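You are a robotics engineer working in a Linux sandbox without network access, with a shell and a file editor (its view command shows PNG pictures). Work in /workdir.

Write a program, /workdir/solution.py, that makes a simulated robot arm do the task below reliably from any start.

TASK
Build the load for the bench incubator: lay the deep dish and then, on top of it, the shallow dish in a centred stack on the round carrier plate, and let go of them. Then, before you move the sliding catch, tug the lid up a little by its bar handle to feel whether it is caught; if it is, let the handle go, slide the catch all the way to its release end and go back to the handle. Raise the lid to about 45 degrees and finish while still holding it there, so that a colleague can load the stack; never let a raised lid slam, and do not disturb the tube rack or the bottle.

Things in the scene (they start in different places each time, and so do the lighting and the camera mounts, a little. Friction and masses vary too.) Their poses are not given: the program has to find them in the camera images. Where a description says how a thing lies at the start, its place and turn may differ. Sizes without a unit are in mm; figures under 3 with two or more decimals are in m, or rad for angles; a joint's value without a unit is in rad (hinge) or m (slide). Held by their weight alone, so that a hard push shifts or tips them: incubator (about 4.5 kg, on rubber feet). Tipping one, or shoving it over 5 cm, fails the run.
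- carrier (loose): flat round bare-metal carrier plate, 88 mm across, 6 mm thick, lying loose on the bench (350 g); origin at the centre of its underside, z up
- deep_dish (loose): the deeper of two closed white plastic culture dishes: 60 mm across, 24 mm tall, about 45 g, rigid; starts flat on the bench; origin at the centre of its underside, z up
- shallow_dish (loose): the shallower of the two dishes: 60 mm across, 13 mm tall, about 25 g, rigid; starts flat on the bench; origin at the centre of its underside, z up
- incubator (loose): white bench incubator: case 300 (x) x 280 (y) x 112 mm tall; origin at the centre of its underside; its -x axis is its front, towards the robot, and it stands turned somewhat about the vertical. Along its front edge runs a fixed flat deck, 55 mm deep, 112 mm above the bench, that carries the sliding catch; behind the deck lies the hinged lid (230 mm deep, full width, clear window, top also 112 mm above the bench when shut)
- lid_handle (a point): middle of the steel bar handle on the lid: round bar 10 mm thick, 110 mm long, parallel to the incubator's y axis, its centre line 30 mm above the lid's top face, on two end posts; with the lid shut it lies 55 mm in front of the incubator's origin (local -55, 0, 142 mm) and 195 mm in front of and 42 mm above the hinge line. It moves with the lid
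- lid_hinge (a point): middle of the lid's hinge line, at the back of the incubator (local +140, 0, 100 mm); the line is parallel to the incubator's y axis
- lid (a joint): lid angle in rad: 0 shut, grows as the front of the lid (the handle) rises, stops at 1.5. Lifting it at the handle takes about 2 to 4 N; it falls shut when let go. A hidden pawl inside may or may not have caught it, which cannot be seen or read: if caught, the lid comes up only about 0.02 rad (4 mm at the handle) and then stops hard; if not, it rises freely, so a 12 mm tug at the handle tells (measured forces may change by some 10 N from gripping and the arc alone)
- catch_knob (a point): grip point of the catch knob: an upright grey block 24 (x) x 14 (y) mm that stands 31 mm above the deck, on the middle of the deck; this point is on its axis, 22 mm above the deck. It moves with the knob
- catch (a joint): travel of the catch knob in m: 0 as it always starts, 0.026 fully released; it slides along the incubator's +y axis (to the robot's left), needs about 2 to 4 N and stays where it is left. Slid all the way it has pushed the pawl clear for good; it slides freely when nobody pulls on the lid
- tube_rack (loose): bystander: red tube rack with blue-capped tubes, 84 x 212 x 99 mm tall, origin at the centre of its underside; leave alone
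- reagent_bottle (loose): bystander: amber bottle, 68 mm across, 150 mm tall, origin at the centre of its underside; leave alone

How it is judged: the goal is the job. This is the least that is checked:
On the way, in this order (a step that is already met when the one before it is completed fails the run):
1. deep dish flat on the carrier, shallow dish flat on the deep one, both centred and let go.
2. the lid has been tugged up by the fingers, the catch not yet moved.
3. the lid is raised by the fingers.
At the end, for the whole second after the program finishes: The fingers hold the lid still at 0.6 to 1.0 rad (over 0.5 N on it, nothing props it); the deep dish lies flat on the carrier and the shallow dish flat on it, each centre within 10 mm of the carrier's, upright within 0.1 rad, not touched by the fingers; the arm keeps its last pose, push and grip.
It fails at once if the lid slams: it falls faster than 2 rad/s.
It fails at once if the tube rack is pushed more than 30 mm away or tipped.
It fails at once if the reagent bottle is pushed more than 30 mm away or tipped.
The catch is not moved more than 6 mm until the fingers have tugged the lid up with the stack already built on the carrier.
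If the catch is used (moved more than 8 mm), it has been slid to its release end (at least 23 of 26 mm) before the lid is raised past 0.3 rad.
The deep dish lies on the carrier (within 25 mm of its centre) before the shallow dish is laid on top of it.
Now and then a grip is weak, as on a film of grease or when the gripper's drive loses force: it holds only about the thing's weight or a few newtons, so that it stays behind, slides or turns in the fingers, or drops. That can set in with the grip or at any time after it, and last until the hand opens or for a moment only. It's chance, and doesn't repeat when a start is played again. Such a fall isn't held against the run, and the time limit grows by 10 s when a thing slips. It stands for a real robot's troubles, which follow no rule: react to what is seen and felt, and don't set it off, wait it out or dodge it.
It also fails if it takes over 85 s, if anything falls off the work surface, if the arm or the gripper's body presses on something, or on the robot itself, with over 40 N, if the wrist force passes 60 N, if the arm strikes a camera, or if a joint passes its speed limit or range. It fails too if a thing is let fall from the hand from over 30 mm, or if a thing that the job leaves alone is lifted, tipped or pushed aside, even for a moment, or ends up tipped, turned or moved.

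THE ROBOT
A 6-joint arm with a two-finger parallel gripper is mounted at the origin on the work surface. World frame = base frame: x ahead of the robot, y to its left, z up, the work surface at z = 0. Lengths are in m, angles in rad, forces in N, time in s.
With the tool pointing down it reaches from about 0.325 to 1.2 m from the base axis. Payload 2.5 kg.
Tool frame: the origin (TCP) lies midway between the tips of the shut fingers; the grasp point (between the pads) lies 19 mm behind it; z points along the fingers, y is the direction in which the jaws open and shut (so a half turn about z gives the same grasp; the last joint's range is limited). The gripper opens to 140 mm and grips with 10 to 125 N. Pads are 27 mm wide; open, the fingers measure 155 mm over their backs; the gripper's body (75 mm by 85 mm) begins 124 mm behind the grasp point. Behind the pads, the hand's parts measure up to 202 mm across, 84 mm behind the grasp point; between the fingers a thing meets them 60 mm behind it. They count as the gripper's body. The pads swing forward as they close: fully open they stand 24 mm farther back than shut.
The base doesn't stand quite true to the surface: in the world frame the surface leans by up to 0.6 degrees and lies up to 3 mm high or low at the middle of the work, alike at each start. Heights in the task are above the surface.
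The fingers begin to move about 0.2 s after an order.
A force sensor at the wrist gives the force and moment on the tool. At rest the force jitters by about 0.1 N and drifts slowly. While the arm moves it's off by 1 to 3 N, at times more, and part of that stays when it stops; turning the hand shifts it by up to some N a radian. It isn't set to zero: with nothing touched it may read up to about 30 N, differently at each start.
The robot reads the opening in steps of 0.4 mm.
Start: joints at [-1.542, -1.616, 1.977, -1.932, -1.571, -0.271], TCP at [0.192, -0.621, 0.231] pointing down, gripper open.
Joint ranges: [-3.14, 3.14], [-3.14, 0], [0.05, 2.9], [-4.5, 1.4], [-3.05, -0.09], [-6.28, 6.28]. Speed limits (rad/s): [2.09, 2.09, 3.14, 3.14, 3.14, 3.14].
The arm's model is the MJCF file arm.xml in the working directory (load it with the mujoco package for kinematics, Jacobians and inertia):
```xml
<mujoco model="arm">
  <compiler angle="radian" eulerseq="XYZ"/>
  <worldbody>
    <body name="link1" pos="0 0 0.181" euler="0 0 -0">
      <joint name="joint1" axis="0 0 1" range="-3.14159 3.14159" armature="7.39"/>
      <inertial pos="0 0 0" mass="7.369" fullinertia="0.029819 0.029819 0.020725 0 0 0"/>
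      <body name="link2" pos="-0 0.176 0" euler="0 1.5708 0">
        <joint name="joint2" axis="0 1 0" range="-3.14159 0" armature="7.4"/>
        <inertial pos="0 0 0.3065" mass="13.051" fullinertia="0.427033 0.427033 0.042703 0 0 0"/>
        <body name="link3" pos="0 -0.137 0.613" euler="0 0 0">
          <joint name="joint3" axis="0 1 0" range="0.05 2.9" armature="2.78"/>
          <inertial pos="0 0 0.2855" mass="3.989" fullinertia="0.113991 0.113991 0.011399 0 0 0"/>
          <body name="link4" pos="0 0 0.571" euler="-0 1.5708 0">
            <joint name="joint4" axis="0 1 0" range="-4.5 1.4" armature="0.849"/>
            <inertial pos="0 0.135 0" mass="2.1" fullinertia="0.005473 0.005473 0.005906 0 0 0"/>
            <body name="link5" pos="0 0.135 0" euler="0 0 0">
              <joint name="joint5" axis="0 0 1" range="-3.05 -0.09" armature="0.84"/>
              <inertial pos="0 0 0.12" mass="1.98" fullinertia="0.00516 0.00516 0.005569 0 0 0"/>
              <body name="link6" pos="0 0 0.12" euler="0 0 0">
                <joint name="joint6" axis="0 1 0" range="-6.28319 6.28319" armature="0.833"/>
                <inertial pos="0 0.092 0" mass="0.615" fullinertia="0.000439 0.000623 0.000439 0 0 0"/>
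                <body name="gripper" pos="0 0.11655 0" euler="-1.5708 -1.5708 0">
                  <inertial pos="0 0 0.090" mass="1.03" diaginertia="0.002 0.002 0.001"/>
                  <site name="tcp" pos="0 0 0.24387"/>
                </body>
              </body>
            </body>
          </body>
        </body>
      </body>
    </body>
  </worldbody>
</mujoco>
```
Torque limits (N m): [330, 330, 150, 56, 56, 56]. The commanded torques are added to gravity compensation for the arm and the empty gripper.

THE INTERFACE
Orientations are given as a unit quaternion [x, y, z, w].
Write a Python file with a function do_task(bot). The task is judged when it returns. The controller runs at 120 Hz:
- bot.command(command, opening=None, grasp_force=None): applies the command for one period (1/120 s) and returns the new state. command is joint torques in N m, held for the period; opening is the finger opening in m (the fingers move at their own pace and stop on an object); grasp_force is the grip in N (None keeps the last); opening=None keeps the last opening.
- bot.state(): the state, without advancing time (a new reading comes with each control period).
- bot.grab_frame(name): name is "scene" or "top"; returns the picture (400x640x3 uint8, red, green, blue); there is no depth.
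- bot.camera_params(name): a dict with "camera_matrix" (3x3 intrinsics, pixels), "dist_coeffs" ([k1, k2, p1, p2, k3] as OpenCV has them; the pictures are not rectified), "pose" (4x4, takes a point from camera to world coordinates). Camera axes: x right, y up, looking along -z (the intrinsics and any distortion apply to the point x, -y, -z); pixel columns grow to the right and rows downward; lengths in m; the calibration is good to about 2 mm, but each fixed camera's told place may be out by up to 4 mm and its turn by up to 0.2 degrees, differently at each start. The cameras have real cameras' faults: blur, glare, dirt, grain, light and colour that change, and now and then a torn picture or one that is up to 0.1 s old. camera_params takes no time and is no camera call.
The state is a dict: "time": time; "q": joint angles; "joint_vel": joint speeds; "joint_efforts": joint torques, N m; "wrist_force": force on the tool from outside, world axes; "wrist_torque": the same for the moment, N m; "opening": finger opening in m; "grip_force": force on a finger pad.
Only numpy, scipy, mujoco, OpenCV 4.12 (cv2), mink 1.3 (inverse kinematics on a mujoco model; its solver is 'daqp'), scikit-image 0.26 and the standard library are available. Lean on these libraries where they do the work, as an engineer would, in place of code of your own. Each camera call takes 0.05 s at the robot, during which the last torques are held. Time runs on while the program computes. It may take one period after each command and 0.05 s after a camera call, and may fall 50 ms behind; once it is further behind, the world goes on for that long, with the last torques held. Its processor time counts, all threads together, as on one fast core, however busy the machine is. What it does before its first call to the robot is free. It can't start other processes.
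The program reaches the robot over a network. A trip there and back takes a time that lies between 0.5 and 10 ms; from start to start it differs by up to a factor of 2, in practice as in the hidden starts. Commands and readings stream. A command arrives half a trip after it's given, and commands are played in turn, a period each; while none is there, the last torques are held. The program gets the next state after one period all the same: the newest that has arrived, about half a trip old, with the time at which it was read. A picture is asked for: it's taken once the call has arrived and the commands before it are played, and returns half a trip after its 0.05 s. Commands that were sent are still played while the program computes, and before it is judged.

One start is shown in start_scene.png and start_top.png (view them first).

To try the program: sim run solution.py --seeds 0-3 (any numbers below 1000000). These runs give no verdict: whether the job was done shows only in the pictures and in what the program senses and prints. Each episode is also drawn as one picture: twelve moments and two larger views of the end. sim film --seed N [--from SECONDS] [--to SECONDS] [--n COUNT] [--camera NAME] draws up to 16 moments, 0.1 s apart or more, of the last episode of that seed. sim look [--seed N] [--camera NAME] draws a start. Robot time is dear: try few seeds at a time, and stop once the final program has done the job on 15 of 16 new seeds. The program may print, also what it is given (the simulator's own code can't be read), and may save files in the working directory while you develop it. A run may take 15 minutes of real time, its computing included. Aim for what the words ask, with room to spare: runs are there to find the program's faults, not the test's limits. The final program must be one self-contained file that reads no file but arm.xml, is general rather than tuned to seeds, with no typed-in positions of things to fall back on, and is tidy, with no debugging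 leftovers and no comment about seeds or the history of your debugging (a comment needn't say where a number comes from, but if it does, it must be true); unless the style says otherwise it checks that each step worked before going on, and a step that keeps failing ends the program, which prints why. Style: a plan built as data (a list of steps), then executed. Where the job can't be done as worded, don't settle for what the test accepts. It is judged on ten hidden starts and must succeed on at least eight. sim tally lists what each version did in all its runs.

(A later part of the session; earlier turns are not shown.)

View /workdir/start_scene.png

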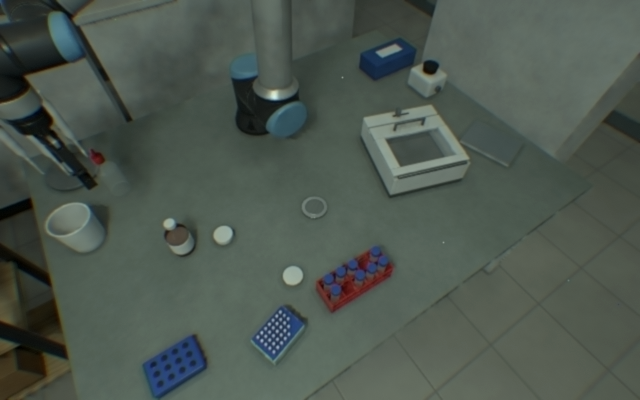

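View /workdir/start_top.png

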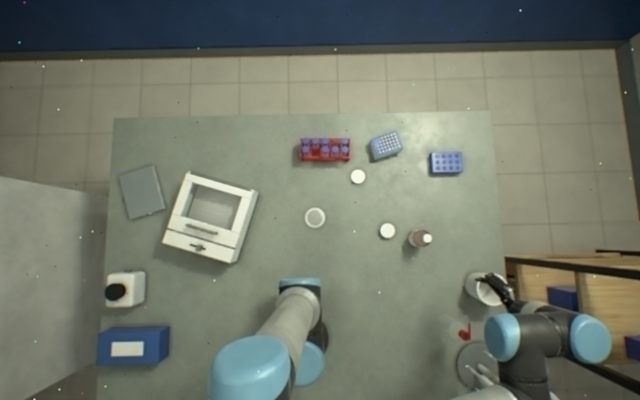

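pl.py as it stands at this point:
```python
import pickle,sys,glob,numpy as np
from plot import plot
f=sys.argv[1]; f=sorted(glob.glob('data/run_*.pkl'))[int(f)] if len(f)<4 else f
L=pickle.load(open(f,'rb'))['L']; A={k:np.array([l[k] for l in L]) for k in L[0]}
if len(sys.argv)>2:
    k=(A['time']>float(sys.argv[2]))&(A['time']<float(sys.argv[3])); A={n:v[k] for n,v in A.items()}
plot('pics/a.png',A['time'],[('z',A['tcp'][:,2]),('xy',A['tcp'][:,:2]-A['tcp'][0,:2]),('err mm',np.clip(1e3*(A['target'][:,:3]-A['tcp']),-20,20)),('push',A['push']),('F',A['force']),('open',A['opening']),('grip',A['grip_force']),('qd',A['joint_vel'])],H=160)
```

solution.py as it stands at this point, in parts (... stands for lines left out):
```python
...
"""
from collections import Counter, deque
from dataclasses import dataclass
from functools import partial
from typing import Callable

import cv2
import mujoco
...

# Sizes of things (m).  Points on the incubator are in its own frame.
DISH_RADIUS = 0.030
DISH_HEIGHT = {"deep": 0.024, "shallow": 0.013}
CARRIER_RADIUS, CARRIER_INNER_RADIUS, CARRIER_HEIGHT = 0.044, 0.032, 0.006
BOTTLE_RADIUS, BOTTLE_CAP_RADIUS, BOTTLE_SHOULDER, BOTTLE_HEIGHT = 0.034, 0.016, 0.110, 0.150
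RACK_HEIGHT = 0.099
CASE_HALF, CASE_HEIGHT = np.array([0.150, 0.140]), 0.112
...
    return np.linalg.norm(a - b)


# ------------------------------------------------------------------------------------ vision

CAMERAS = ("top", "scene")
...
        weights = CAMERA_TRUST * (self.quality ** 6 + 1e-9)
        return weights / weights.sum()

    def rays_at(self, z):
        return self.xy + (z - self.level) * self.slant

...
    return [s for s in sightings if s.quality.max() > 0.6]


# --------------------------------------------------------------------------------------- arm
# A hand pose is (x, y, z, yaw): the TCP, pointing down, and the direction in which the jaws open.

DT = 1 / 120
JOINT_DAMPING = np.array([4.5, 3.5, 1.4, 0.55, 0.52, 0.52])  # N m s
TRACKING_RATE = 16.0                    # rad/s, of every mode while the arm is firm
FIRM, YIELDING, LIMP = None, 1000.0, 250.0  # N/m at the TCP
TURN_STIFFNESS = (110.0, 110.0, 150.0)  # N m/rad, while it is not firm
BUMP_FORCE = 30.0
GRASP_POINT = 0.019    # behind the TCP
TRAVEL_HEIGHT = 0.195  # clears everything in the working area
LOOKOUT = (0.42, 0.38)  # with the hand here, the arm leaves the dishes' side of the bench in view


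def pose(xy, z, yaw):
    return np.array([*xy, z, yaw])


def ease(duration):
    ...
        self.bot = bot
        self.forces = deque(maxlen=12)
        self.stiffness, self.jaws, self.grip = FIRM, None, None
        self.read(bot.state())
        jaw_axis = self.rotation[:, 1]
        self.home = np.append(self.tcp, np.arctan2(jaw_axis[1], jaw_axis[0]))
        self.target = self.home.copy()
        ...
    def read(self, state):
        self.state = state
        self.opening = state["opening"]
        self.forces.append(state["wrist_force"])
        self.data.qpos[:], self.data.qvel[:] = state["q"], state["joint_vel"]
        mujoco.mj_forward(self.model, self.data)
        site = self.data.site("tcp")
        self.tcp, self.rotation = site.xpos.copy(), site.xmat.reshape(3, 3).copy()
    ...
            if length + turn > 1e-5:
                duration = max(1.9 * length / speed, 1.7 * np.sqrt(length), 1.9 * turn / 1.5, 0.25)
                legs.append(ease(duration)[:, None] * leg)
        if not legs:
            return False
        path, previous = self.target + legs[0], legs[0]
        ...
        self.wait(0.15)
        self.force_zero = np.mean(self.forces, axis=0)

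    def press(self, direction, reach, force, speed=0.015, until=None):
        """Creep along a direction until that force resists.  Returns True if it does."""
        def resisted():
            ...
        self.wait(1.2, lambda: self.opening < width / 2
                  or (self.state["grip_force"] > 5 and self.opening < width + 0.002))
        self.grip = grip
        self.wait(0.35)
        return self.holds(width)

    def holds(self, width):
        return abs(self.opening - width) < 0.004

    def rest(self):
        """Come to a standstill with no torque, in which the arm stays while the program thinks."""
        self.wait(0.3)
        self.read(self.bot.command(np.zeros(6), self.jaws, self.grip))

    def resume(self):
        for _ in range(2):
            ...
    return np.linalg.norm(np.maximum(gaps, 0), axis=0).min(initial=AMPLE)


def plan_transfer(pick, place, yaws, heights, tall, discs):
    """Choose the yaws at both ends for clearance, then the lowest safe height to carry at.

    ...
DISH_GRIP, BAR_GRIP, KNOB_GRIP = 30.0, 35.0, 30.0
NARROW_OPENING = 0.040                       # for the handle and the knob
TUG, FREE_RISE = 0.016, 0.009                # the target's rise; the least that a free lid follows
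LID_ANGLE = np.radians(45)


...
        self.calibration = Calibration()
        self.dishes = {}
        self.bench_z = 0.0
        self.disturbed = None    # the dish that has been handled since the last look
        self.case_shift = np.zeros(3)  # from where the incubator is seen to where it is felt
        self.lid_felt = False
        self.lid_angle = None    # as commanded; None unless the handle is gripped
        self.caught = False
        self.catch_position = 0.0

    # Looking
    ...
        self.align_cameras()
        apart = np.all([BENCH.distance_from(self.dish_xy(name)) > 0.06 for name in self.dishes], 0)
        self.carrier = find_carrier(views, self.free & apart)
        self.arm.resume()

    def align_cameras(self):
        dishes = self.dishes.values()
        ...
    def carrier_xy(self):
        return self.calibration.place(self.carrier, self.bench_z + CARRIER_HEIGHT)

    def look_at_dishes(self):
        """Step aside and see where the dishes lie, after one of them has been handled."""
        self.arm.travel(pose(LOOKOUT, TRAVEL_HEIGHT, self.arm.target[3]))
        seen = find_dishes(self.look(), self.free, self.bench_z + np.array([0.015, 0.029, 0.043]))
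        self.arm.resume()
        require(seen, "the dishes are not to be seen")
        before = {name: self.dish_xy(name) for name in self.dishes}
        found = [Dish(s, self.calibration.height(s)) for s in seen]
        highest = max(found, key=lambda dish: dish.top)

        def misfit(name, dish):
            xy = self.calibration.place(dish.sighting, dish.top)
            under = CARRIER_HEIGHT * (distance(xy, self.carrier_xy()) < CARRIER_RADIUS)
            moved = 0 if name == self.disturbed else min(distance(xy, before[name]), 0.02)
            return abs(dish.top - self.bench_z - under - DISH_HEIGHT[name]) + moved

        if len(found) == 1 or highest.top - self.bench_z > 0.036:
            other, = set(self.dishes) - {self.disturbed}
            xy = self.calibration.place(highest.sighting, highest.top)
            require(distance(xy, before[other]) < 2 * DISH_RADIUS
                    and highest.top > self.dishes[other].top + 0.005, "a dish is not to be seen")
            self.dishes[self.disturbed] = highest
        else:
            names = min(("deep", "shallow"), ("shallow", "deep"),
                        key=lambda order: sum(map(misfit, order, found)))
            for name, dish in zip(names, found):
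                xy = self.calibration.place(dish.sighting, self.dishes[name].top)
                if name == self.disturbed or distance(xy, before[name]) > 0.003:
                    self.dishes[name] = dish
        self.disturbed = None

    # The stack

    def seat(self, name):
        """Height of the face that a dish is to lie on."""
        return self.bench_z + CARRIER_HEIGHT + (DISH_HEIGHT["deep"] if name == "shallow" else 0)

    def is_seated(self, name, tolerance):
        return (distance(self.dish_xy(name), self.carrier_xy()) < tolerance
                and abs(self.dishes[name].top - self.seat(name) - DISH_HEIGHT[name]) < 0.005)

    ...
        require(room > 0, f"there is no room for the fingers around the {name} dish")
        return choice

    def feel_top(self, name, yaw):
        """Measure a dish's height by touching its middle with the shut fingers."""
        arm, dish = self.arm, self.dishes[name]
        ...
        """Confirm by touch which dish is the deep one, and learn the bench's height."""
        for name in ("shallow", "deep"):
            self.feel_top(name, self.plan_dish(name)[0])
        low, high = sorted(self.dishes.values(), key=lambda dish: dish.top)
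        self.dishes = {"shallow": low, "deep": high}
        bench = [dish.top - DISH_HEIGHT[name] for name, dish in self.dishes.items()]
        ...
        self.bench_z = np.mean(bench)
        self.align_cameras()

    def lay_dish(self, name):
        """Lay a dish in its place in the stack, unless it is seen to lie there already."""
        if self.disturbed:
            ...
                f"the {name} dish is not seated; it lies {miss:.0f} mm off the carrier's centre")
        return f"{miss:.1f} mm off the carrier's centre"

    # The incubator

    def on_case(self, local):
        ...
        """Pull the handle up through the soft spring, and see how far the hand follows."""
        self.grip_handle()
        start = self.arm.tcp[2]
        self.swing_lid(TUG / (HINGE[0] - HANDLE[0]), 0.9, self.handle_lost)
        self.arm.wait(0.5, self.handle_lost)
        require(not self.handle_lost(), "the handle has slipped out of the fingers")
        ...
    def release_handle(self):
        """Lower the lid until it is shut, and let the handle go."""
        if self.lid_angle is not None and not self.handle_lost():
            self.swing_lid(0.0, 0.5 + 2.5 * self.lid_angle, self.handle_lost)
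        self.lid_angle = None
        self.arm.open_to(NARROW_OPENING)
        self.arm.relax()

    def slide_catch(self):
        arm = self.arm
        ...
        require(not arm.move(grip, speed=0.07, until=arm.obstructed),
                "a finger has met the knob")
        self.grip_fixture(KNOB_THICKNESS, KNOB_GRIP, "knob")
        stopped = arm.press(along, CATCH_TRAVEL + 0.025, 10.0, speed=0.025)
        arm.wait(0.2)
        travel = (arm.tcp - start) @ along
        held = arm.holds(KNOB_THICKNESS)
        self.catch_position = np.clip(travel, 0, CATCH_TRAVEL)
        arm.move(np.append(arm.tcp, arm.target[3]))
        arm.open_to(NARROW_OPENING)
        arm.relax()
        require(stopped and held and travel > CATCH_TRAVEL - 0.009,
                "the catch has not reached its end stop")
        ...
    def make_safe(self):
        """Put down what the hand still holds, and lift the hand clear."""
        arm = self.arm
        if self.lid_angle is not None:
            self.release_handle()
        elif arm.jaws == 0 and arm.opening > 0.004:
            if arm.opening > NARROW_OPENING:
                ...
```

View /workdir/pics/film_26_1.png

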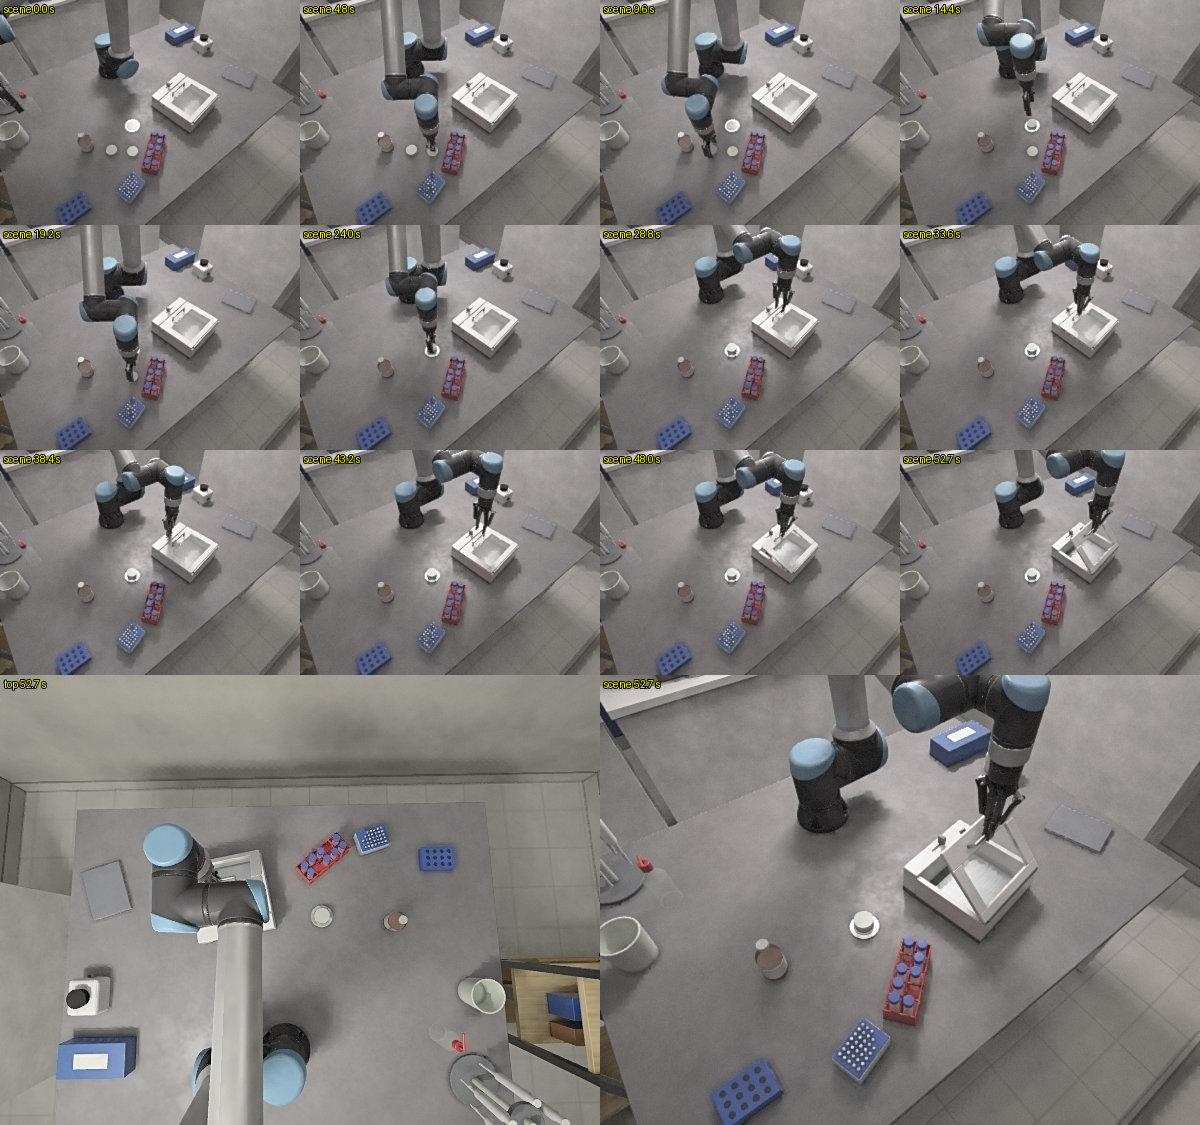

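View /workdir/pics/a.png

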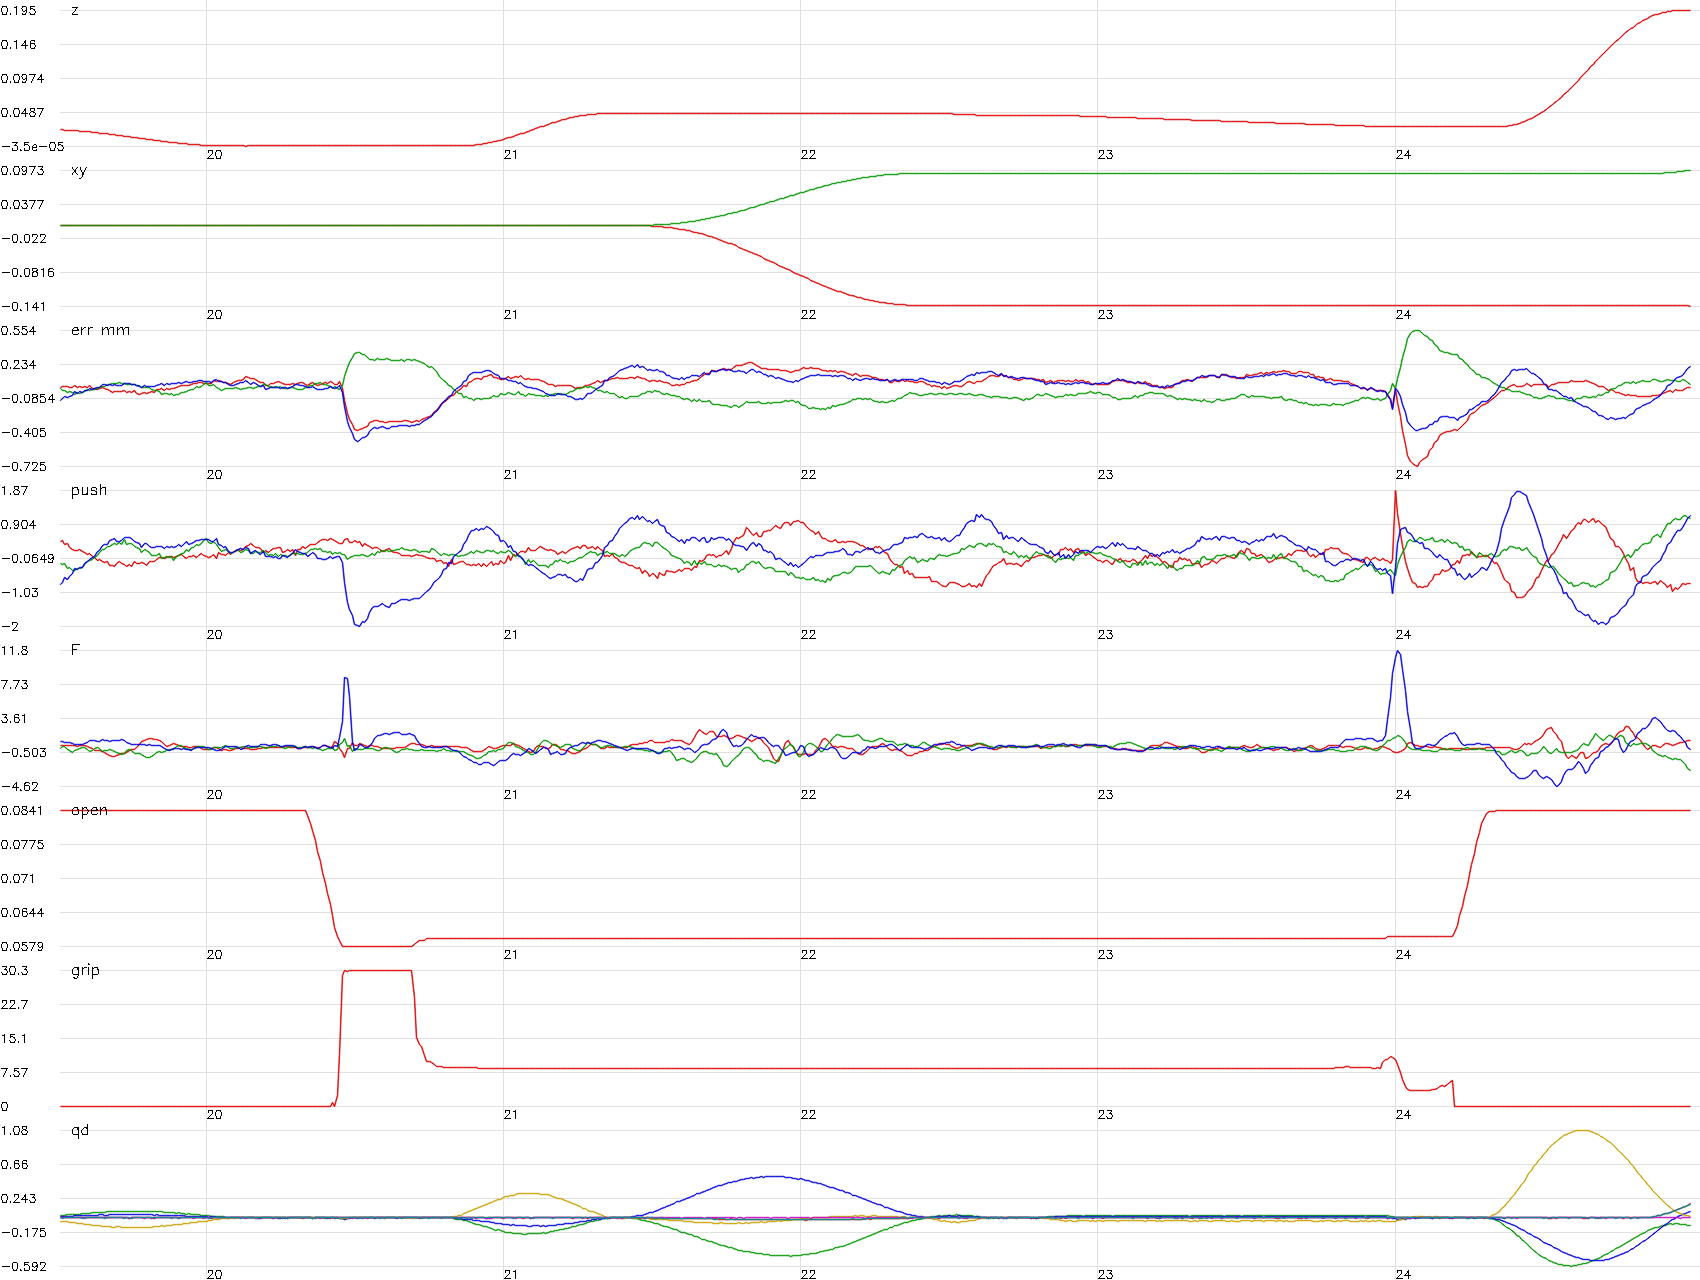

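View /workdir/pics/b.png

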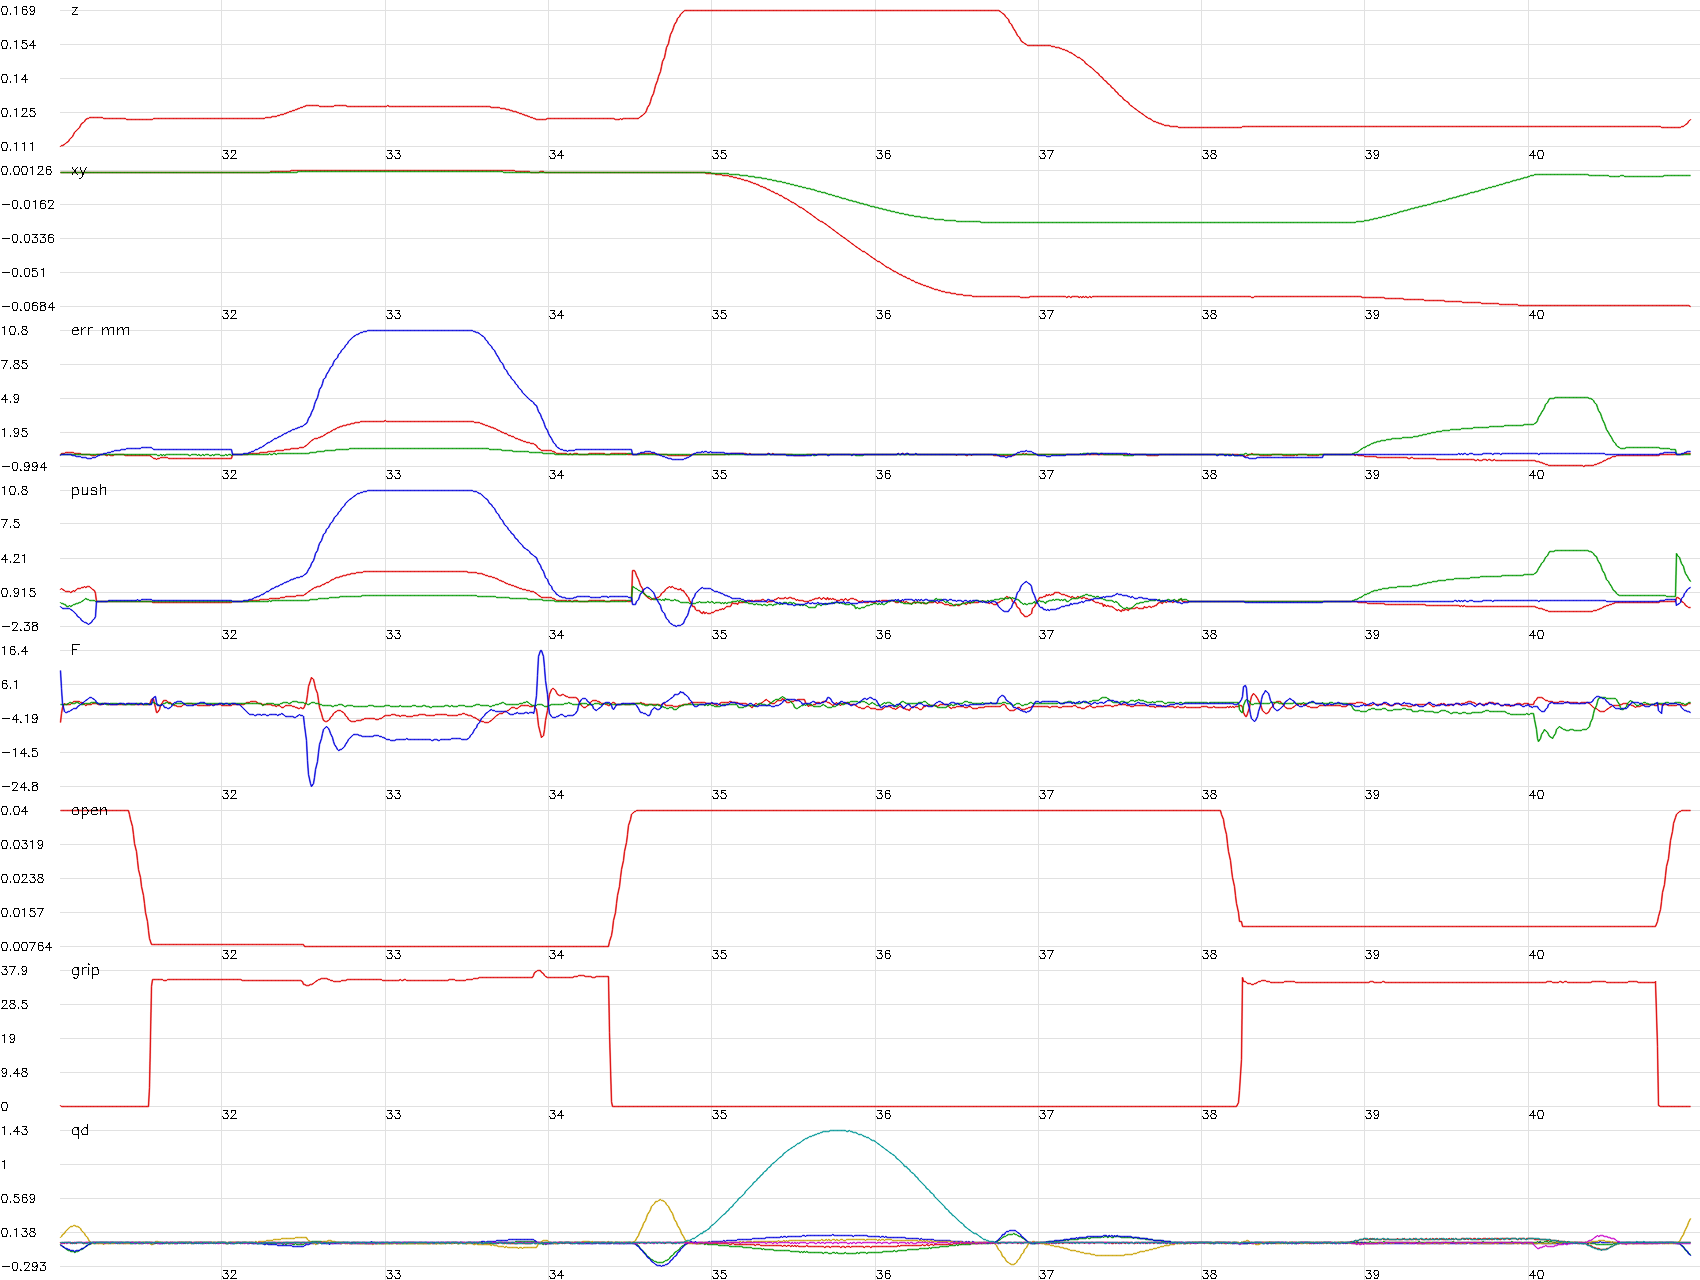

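```bash
cd /workdir; python - <<'E'
s=open('solution.py').read()
def rep(a,b,n=1):
    global s
    assert s.count(a)>=1,a
    if n: assert s.count(a)==n,(a,s.count(a))
    s=s.replace(a,b)
def between(a,b,new):
    global s
    i=s.index(a); j=s.index(b,i); s=s[:i]+new+s[j:]

between("        legs = []\n","        if not legs:",'''        legs = []
        for start, end in pairwise([self.target, *poses]):
            length, turn = distance(end[:3], start[:3]), abs(end[3] - start[3])
            radius = np.linalg.norm(np.linspace(start[:2], end[:2], 9), axis=1).min()
            swing = distance(end[:2], start[:2]) / radius  # bounds the turn of the first joint
            if length + turn > 1e-5:
                at_top_speed = max(length / speed, swing / SWING_SPEED, (swing + turn) / TURN_SPEED)
                duration = max(1.875 * at_top_speed, 1.7 * np.sqrt(length), 0.25)
                legs.append(ease(duration)[:, None] * (end - start))
''')
rep("from functools import partial\n","from functools import partial\nfrom itertools import pairwise, product\n")
between("JOINT_DAMPING =","def pose(",'''JOINT_DAMPING = np.array([4.5, 3.5, 1.4, 0.55, 0.52, 0.52])  # N m s
TRACKING_RATE = 16.0                        # rad/s, of every mode while the arm is firm
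FIRM, YIELDING, LIMP = None, 1000.0, 250.0  # stiffness at the TCP, N/m
TURN_STIFFNESS = (110.0, 110.0, 150.0)      # N m/rad, while the arm is not firm
SWING_SPEED, TURN_SPEED = 1.6, 2.2          # rad/s, of the first and the last joint
BUMP_FORCE = 30.0                           # N; more than this stops any move
GRASP_POINT = 0.019                         # behind the TCP
INNER_REACH = 0.34                          # from the base axis
TRAVEL_HEIGHT = 0.195                       # clears everything in the working area
LOOKOUT = (0.42, 0.38)                      # from here the arm hides none of the dishes


''')
rep("speed=0.015, until=None","speed=0.012, until=None")
rep("        return abs(self.opening - width) < 0.004\n",'''        return -0.005 < self.opening - width < 0.003  # the pads give by about 2 mm
''')
rep('''        self.forces.append(state["wrist_force"])
''','''        self.forces.append(state["wrist_force"])
        self.weakest_grip = min(self.weakest_grip, state["grip_force"])
''')
rep('''        self.read(bot.state())
''','''        self.weakest_grip = 0.0  # since the fingers last closed on something
        self.read(bot.state())
''')
rep('''        self.wait(0.35)
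        return self.holds(width)''','''        self.wait(0.3)
        self.weakest_grip = self.state["grip_force"]
        return self.holds(width)''')

between("def plan_transfer(","# ------------------------------------------------------------------------------------","" ) if False else None
between("def plan_transfer(","CENTRED =",'''def choose_yaws(pick, place, yaws, tall, discs):
    """The yaws that leave the hand most room at both ends, and how much room that is.

    Discs are (xy, radius, top); they are in the way only if they reach above the fingertips.
    """
    room = []
    for end in (pick, place):
        beside = np.vstack([tall, *(ring(*disc) for disc in discs if disc[2] > end[2] + 0.003)])
        room.append(np.array([clearance(OPEN_HAND, np.append(end, yaw), beside) for yaw in yaws]))
    merit = (np.minimum.outer(*room) + 0.2 * np.add.outer(*room)
             - 0.004 * np.abs(np.subtract.outer(yaws, yaws))
             - 0.001 * np.abs(yaws - yaws.mean())[:, None])
    i, j = np.unravel_index(merit.argmax(), merit.shape)
    return yaws[i], yaws[j], min(room[0][i], room[1][j])


def choose_route(start, end, tall):
    """Poses through which to carry a dish: low if possible, so that a slip is a short fall."""
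    margin = min(0.02, *(0.7 * clearance(LADEN_HAND, at, tall) for at in (start, end)))
    line = end[:2] - start[:2]
    aside = np.append(heading(np.arctan2(line[1], line[0]) + np.pi / 2), (0, 0))
    for rise, detour in product((0.0, 0.06, 0.11), (0.0, 0.05, -0.05, 0.1, -0.1, 0.15, -0.15)):
        corners = [(start + end) / 2 + detour * aside] if detour else []
        route = np.array([start, *corners, end]) + (0, 0, rise, 0)
        if all(np.hypot(*at[:2]) > INNER_REACH for at in corners) and all(
                clearance(LADEN_HAND, at, tall) >= margin
                for a, b in pairwise(route) for at in np.linspace(a, b, 12)):
            return route
    return [pose(at[:2], TRAVEL_HEIGHT, at[3]) for at in (start, end)]


# --------------------------------------------------------------------------------------- job

''')
between("CENTRED =","LID_ANGLE =",'''CENTRED, CENTRED_ENOUGH = 0.004, 0.007  # off the carrier's centre: at first, and once relaid
TIP_GAP = 0.0025                        # fingertips above the underside of a gripped dish
DISH_GRIP, BAR_GRIP, KNOB_GRIP = 30.0, 35.0, 30.0
NARROW_OPENING = 0.040                  # for the handle and the knob
TUG, FREE_RISE = 0.016, 0.0085          # the target's rise; the least that a free lid follows
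''')
rep('''        self.disturbed = None    # the dish that has been handled since the last look
        self.case_shift = np.zeros(3)  # from where the incubator is seen to where it is felt
        self.lid_felt = False
        self.lid_angle = None    # as commanded; None unless the handle is gripped
''','''        self.disturbed = None          # the dish that has been handled since the last look
        self.times_laid = Counter()
        self.case_shift = np.zeros(3)  # from where the incubator is seen to where it is felt
        self.lid_felt = False
        self.lid_angle = None          # as commanded; None unless the handle is gripped
''')
between("    def look_at_dishes","    # The stack",'''    def look_at_dishes(self):
        """Step aside and see where the dishes lie, after one of them has been handled."""
        self.arm.travel(pose(LOOKOUT, TRAVEL_HEIGHT, self.arm.target[3]))
        seen = find_dishes(self.look(), self.free, self.bench_z + np.array([0.015, 0.029, 0.043]))
        self.arm.resume()
        require(seen, "the dishes are not to be seen")
        handled, other = self.disturbed, OTHER[self.disturbed]
        place, other_xy = self.calibration.place, self.dish_xy(other)

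        def top_of(sighting):
            if sighting.is_stereo:
                return self.calibration.height(sighting)
            seated = self.seat(handled) + DISH_HEIGHT[handled]
            if distance(place(sighting, seated), self.carrier_xy()) < DISH_RADIUS:
                return seated
            return self.bench_z + np.mean([*DISH_HEIGHT.values()])

        def misfit(name, dish):
            xy = place(dish.sighting, dish.top)
            under = CARRIER_HEIGHT * (distance(xy, self.carrier_xy()) < CARRIER_RADIUS)
            moved = min(distance(xy, other_xy), 0.02) if name == other else 0
            return abs(dish.top - self.bench_z - under - DISH_HEIGHT[name]) + moved

        found = [Dish(sighting, top_of(sighting)) for sighting in seen]
        on_other = [dish for dish in found
                    if distance(place(dish.sighting, dish.top), other_xy) < 1.5 * DISH_RADIUS
                    and dish.top > self.dishes[other].top + 0.006
                    and (dish.sighting.is_stereo or len(found) == 1)]
        if on_other:
            self.dishes[handled] = on_other[0]
        else:
            require(len(found) == 2, "one of the dishes is not to be seen")
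            self.dishes[handled], second = min(
                found, found[::-1], key=lambda pair: sum(map(misfit, (handled, other), pair)))
            if distance(place(second.sighting, self.dishes[other].top), other_xy) > 0.003:
                self.dishes[other] = second
        self.disturbed = None

''')
rep('''DISH_HEIGHT = {"deep": 0.024, "shallow": 0.013}
''','''DISH_HEIGHT = {"deep": 0.024, "shallow": 0.013}
OTHER = {"deep": "shallow", "shallow": "deep"}
''')
rep('''    def rays_at(self, z):''','''    @property
    def is_stereo(self):
        return self.quality.min() > 0.55

    def rays_at(self, z):''')
between("    def is_seated","    def feel_top",'''    def is_seated(self, name, tolerance=None):
        tolerance = tolerance or (CENTRED if self.times_laid[name] < 2 else CENTRED_ENOUGH)
        return (distance(self.dish_xy(name), self.carrier_xy()) < tolerance
                and abs(self.dishes[name].top - self.seat(name) - DISH_HEIGHT[name]) < 0.005)

    def plan_dish(self, name):
        """The hand's poses for gripping a dish where it lies and for laying it in its place."""
        other = OTHER[name]
        above_underside = TIP_GAP - tip_setback(2 * DISH_RADIUS)
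        pick = np.append(self.dish_xy(name),
                         self.dishes[name].top - DISH_HEIGHT[name] + above_underside)
        place = np.append(self.carrier_xy(), self.seat(name) + above_underside)
        discs = [(place[:2], CARRIER_RADIUS, self.seat("deep")),
                 (self.dish_xy(other), DISH_RADIUS, self.dishes[other].top)]
        yaws = self.arm.nearest_yaw(self.arm.target[3]) + np.radians(np.arange(-100, 101, 10))
        pick_yaw, place_yaw, room = choose_yaws(pick, place, yaws, self.obstacles, discs)
        require(room > 0 and np.hypot(*pick[:2]) > INNER_REACH - 0.02,
                f"the fingers cannot get at the {name} dish")
        return np.append(pick, pick_yaw), np.append(place, place_yaw)

''')
between("    def feel_top","        low, high =",'''    def feel_top(self, name):
        """Measure a dish's height by touching its middle with the shut fingers."""
        arm, dish = self.arm, self.dishes[name]
        pick, _ = self.plan_dish(name)
        arm.jaws = 0.0
        arm.travel(pose(pick[:2], dish.top + 0.022, pick[3]))
        arm.move(arm.at_height(dish.top + 0.007), speed=0.04, until=arm.obstructed)
        require(arm.touch_down(0.026), f"the {name} dish is not where it was seen")
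        dish.top, dish.felt = arm.tcp[2], True
        arm.move(arm.at_height(dish.top + 0.010))

    def feel_dishes(self):
        """Confirm by touch which dish is the deep one, and learn the bench's height."""
        for name in ("shallow", "deep"):
            self.feel_top(name)
''')
between("    def lay_dish","    # The incubator",'''    def grip_dish(self, name, pick):
        arm = self.arm
        above = pose(pick[:2], self.dishes[name].top + 0.010, pick[3])
        arm.jaws = DISH_OPENING
        arm.travel(above, above[2] if distance(arm.target, above) < 0.01 else TRAVEL_HEIGHT)
        arm.open_to(DISH_OPENING)
        require(not arm.move(pick, speed=0.06, until=arm.obstructed),
                f"a finger has met something beside the {name} dish")
        require(arm.close_on(2 * DISH_RADIUS, DISH_GRIP),
                f"the fingers have missed the {name} dish")

    def carry_dish(self, name, pick, place):
        """Take the gripped dish to its place, set it down by feel and let it go."""
        arm = self.arm

        def dropped():
            return not arm.holds(2 * DISH_RADIUS)

        low = max(pick[2], place[2], self.dishes[OTHER[name]].top) + 0.016
        lifted, *route = choose_route(pose(pick[:2], low, pick[3]), pose(place[:2], low, place[3]),
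                                      self.obstacles)
        require(not (arm.move(lifted, speed=0.15, until=dropped)
                     or arm.move(*route, speed=0.3, until=dropped)
                     or arm.move(place + (0, 0, 0.012, 0), speed=0.15, until=dropped)),
                f"the {name} dish has slipped out of the fingers")
        arm.touch_down(0.012 + 0.005, until=dropped)
        arm.open_to(DISH_OPENING)

    def lay_dish(self, name):
        """Lay a dish in its place in the stack, unless it is seen to lie there already."""
        if self.disturbed:
            self.look_at_dishes()
        if self.is_seated(name):
            return "it lies in its place"
        require(name == "deep" or self.is_seated("deep"), "the deep dish has left its place")
        self.disturbed = name
        if not self.dishes[name].felt:
            self.feel_top(name)
        pick, place = self.plan_dish(name)
        self.grip_dish(name, pick)
        self.carry_dish(name, pick, place)
        self.times_laid[name] += 1

        self.look_at_dishes()
        if self.is_seated(name, 0.02):
            self.dishes[name].top = self.seat(name) + DISH_HEIGHT[name]
            self.calibration.learn_from_placing(self.dish_xy(name) - place[:2], pick[3], place[3])
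        miss = 1000 * distance(self.dish_xy(name), self.carrier_xy())
        require(self.is_seated(name),
                f"the {name} dish is not seated; it lies {miss:.1f} mm off the carrier's centre")
        return f"{miss:.1f} mm off the carrier's centre"

''')
between("        self.swing_lid(TUG /","        rise = ",'''        self.swing_lid(TUG / (HINGE[0] - HANDLE[0]), 1.8, self.handle_lost)
        self.arm.wait(0.4, self.handle_lost)
        require(not self.handle_lost(), "the handle has slipped out of the fingers")
        require(self.arm.weakest_grip > BAR_GRIP / 2, "the grip gave way, so the tug tells nothing")
''')
rep("0.5 + 2.5 * self.lid_angle","1.1 + 2.5 * self.lid_angle")
rep('''        arm.wait(0.2)
        travel =''','''        arm.move(arm.target + np.append(0.004 * along, 0))
        travel =''')
rep("10.0, speed=0.025)","8.0, speed=0.025)")
between("        if self.lid_angle is not None:\n            self.release_handle()","        arm.resume()\n        arm.move(arm.at_height(max",'''        arm.wait(0.4)
        if self.lid_angle is not None:
            self.release_handle()
        elif arm.jaws == 0 and arm.opening > 0.004:
            if self.disturbed:
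                arm.touch_down(arm.tcp[2] - self.bench_z)
            arm.open_to(min(arm.opening + 0.024, 0.14))
''')
rep("        arm.resume()\n        arm.move(arm.at_height(max","        arm.relax()\n        arm.move(arm.at_height(max")
open('solution.py','w').write(s)
E
sed -i 's/pl=\[j.plan_dish(.deep.)\]; t2/pp=j.plan_dish("deep"); pl=[(pp[0][3],pp[1][3])]; rt=S.choose_route(pp[0]+[0,0,.03,0],pp[1]+[0,0,.024,0],j.obstacles); print("   route",np.array(rt)[:,:3].ravel()); t2/' off.py
python off.py 0 24 | cut -c1-120 | awk 'NR%2==1{r=$0;next}{print $1,$3,$4,r}'; cat solution.py logwrap.py > dev.py;  sim run dev.py --seeds 11;  sim run dev.py --seeds 6;  sim run dev.py --seeds 23
```

```text
0 0.71 0.005    route [ 0.43  -0.352  0.029  0.566 -0.154  0.029]
1 0.64 0.005    route [ 0.569 -0.329  0.029  0.499 -0.148  0.029]
2 0.62 0.004    route [ 0.567 -0.405  0.029  0.441 -0.039  0.029]
3 0.65 0.004    route [ 0.376 -0.194  0.029  0.622 -0.129  0.029]
4 0.65 0.004    route [ 0.481 -0.38   0.029  0.545 -0.128  0.029]
5 0.60 0.004    route [ 0.403 -0.291  0.029  0.48  -0.1    0.029]
6 0.60 0.012    route [ 0.569 -0.36   0.089  0.436 -0.164  0.089  0.601  0.006  0.089]
7 0.61 0.004    route [ 0.582 -0.381  0.029  0.471 -0.154  0.029]
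8 0.60 0.006    route [ 0.518 -0.415  0.029  0.51  -0.264  0.029  0.409 -0.152  0.029]
9 0.66 0.005    route [ 0.477 -0.368  0.029  0.488 -0.071  0.029]
10 0.64 0.005    route [ 0.53  -0.377  0.029  0.494 -0.135  0.029]
11 0.64 0.005    route [ 0.465 -0.345  0.029  0.521 -0.146  0.029]
12 0.63 0.005    route [ 0.532 -0.261  0.029  0.539 -0.097  0.029]
13 0.67 0.005    route [ 0.489 -0.208  0.029  0.604 -0.119  0.029]
14 0.62 0.005    route [ 0.674 -0.224  0.029  0.537 -0.108  0.029]
15 0.64 0.007    route [ 0.554 -0.253  0.029  0.51  -0.167  0.029  0.565 -0.087  0.029]
16 0.65 0.005    route [ 0.503 -0.274  0.029  0.536 -0.141  0.029]
17 0.66 0.005    route [ 0.563 -0.213  0.029  0.456 -0.195  0.029]
18 0.67 0.005    route [ 0.467 -0.355  0.029  0.5   -0.017  0.029]
19 0.66 0.005    route [ 0.5   -0.384  0.029  0.543 -0.102  0.029]
20 0.65 0.005    route [ 0.38  -0.337  0.029  0.497 -0.092  0.029]
21 0.65 0.007    route [ 0.659 -0.258  0.029  0.541 -0.249  0.029  0.472 -0.154  0.029]
22 0.65 0.005    route [ 0.446 -0.273  0.029  0.565 -0.163  0.029]
23 0.65 0.005    route [ 0.65  -0.253  0.029  0.576 -0.168  0.029]
seed 11: ran (65.47 s, 1.02 s of it while the program computed)
  peaks (forces smoothed over 0.04 s; joint_speed as a share of its limit): {'wrist_N': 15.16, 'joint_speed': 0.71}
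  printed:
      1.2 s  survey the bench: done
      7.8 s  feel the dishes: done
     16.5 s  lay the deep dish: failed, the deep dish is not seated; it lies 4.1 mm off the carrier's centre
     28.6 s  lay the deep dish: 1.2 mm off the carrier's centre
     39.3 s  lay the shallow dish: 1.8 mm off the carrier's centre
     45.9 s  tug the lid: caught: up 5.4 mm with 10.7 N
     53.4 s  slide the catch: end stop felt 27.0 mm from where the knob was seen
     59.4 s  tug the lid again: free: up 12.0 mm with 3.6 N
     63.9 s  raise and hold the lid: held at 44 degrees
    /workdir/data/run_1799214130131555456.pkl bench 1.2 case_shift [ 1.3 -0.1 -1.9] offset [[3.2, 1.7], [1.0, 3.8]]
seed 11 drawn, picture: /workdir/pics/film_27_11.png
1 run
seed 6: ran (41.8 s, 0.87 s of it while the program computed)
  peaks (forces smoothed over 0.04 s; joint_speed as a share of its limit): {'wrist_N': 11.26, 'joint_speed': 0.8}
  printed:
      1.3 s  survey the bench: done
      8.1 s  feel the dishes: done
     18.8 s  lay the deep dish: 0.6 mm off the carrier's centre
     29.6 s  lay the shallow dish: 0.8 mm off the carrier's centre
     35.8 s  tug the lid: free: up 13.5 mm with 3.8 N
     40.3 s  raise and hold the lid: held at 44 degrees
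    /workdir/data/run_1799214201499560641.pkl bench 1.0 case_shift [ 1.3 -0.  -1.8] offset [[1.2, 0.7], [-1.5, -1.0]]
seed 6 drawn, picture: /workdir/pics/film_28_6.png
1 run
seed 23: ran (39.55 s, 0.82 s of it while the program computed)
  peaks (forces smoothed over 0.04 s; joint_speed as a share of its limit): {'wrist_N': 12.59, 'joint_speed': 0.71}
  printed:
      1.3 s  survey the bench: done
      8.5 s  feel the dishes: done
     16.8 s  lay the deep dish: 1.2 mm off the carrier's centre
     26.9 s  lay the shallow dish: 1.0 mm off the carrier's centre
     33.6 s  tug the lid: free: up 13.4 mm with 2.9 N
     38.1 s  raise and hold the lid: held at 44 degrees
    /workdir/data/run_1799214265136167230.pkl bench 0.9 case_shift [-0.6  0.2 -1.2] offset [[-1.0, 3.4], [0.0, -1.6]]
seed 23 drawn, picture: /workdir/pics/film_29_23.png
1 run
```

View /workdir/pics/film_27_11.png

```bash
cd /workdir; sim film --seed 6 --from 10.5 --to 16 --n 12; python pl.py -2
```

View /workdir/pics/a.png

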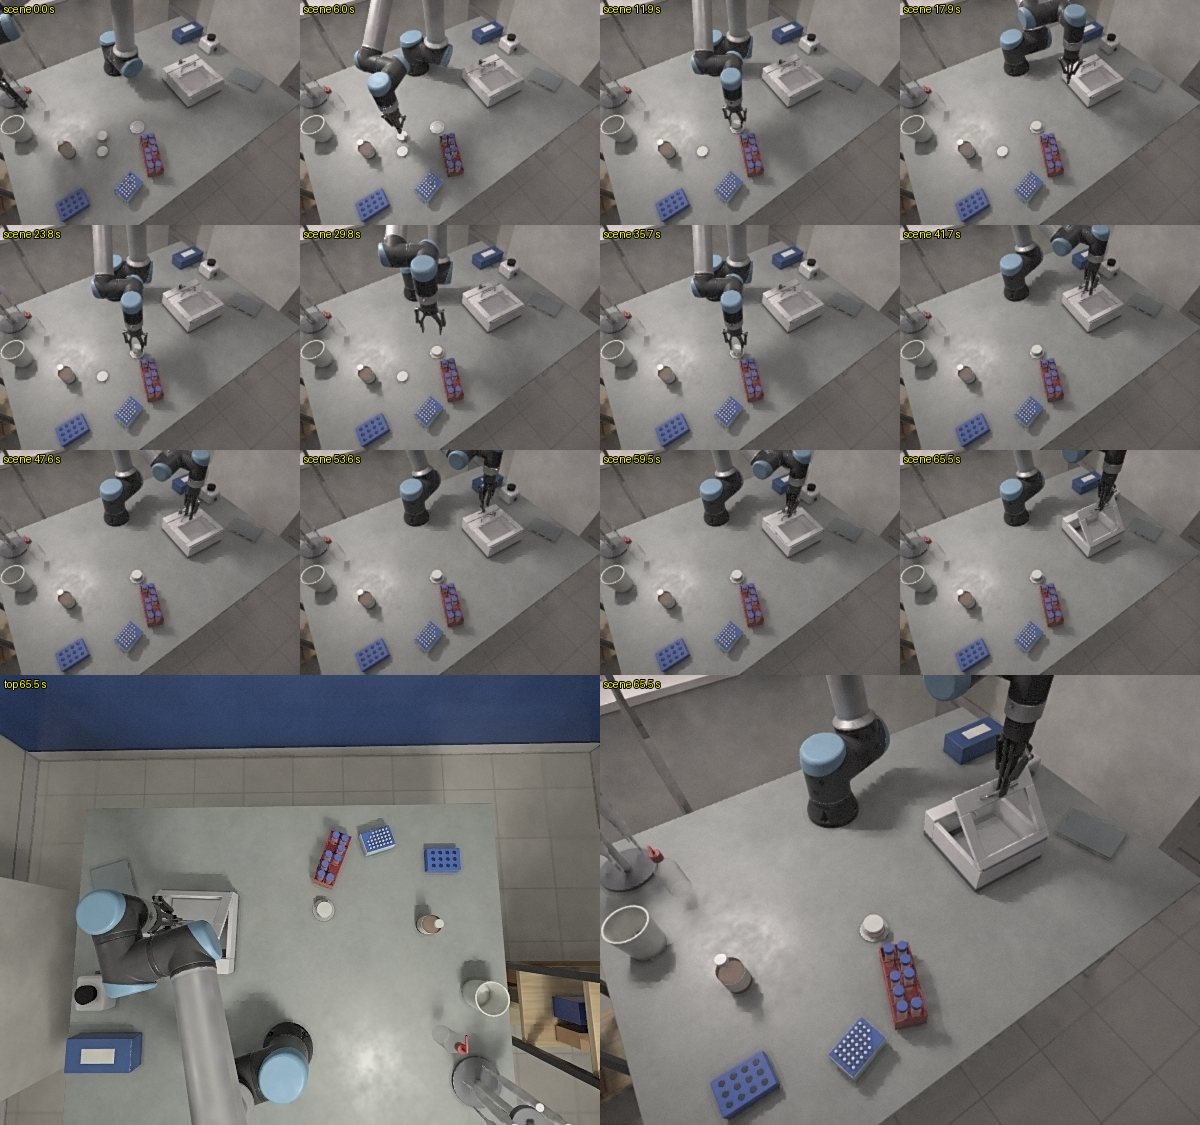

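```text
picture: /workdir/pics/part_0_6.png
```

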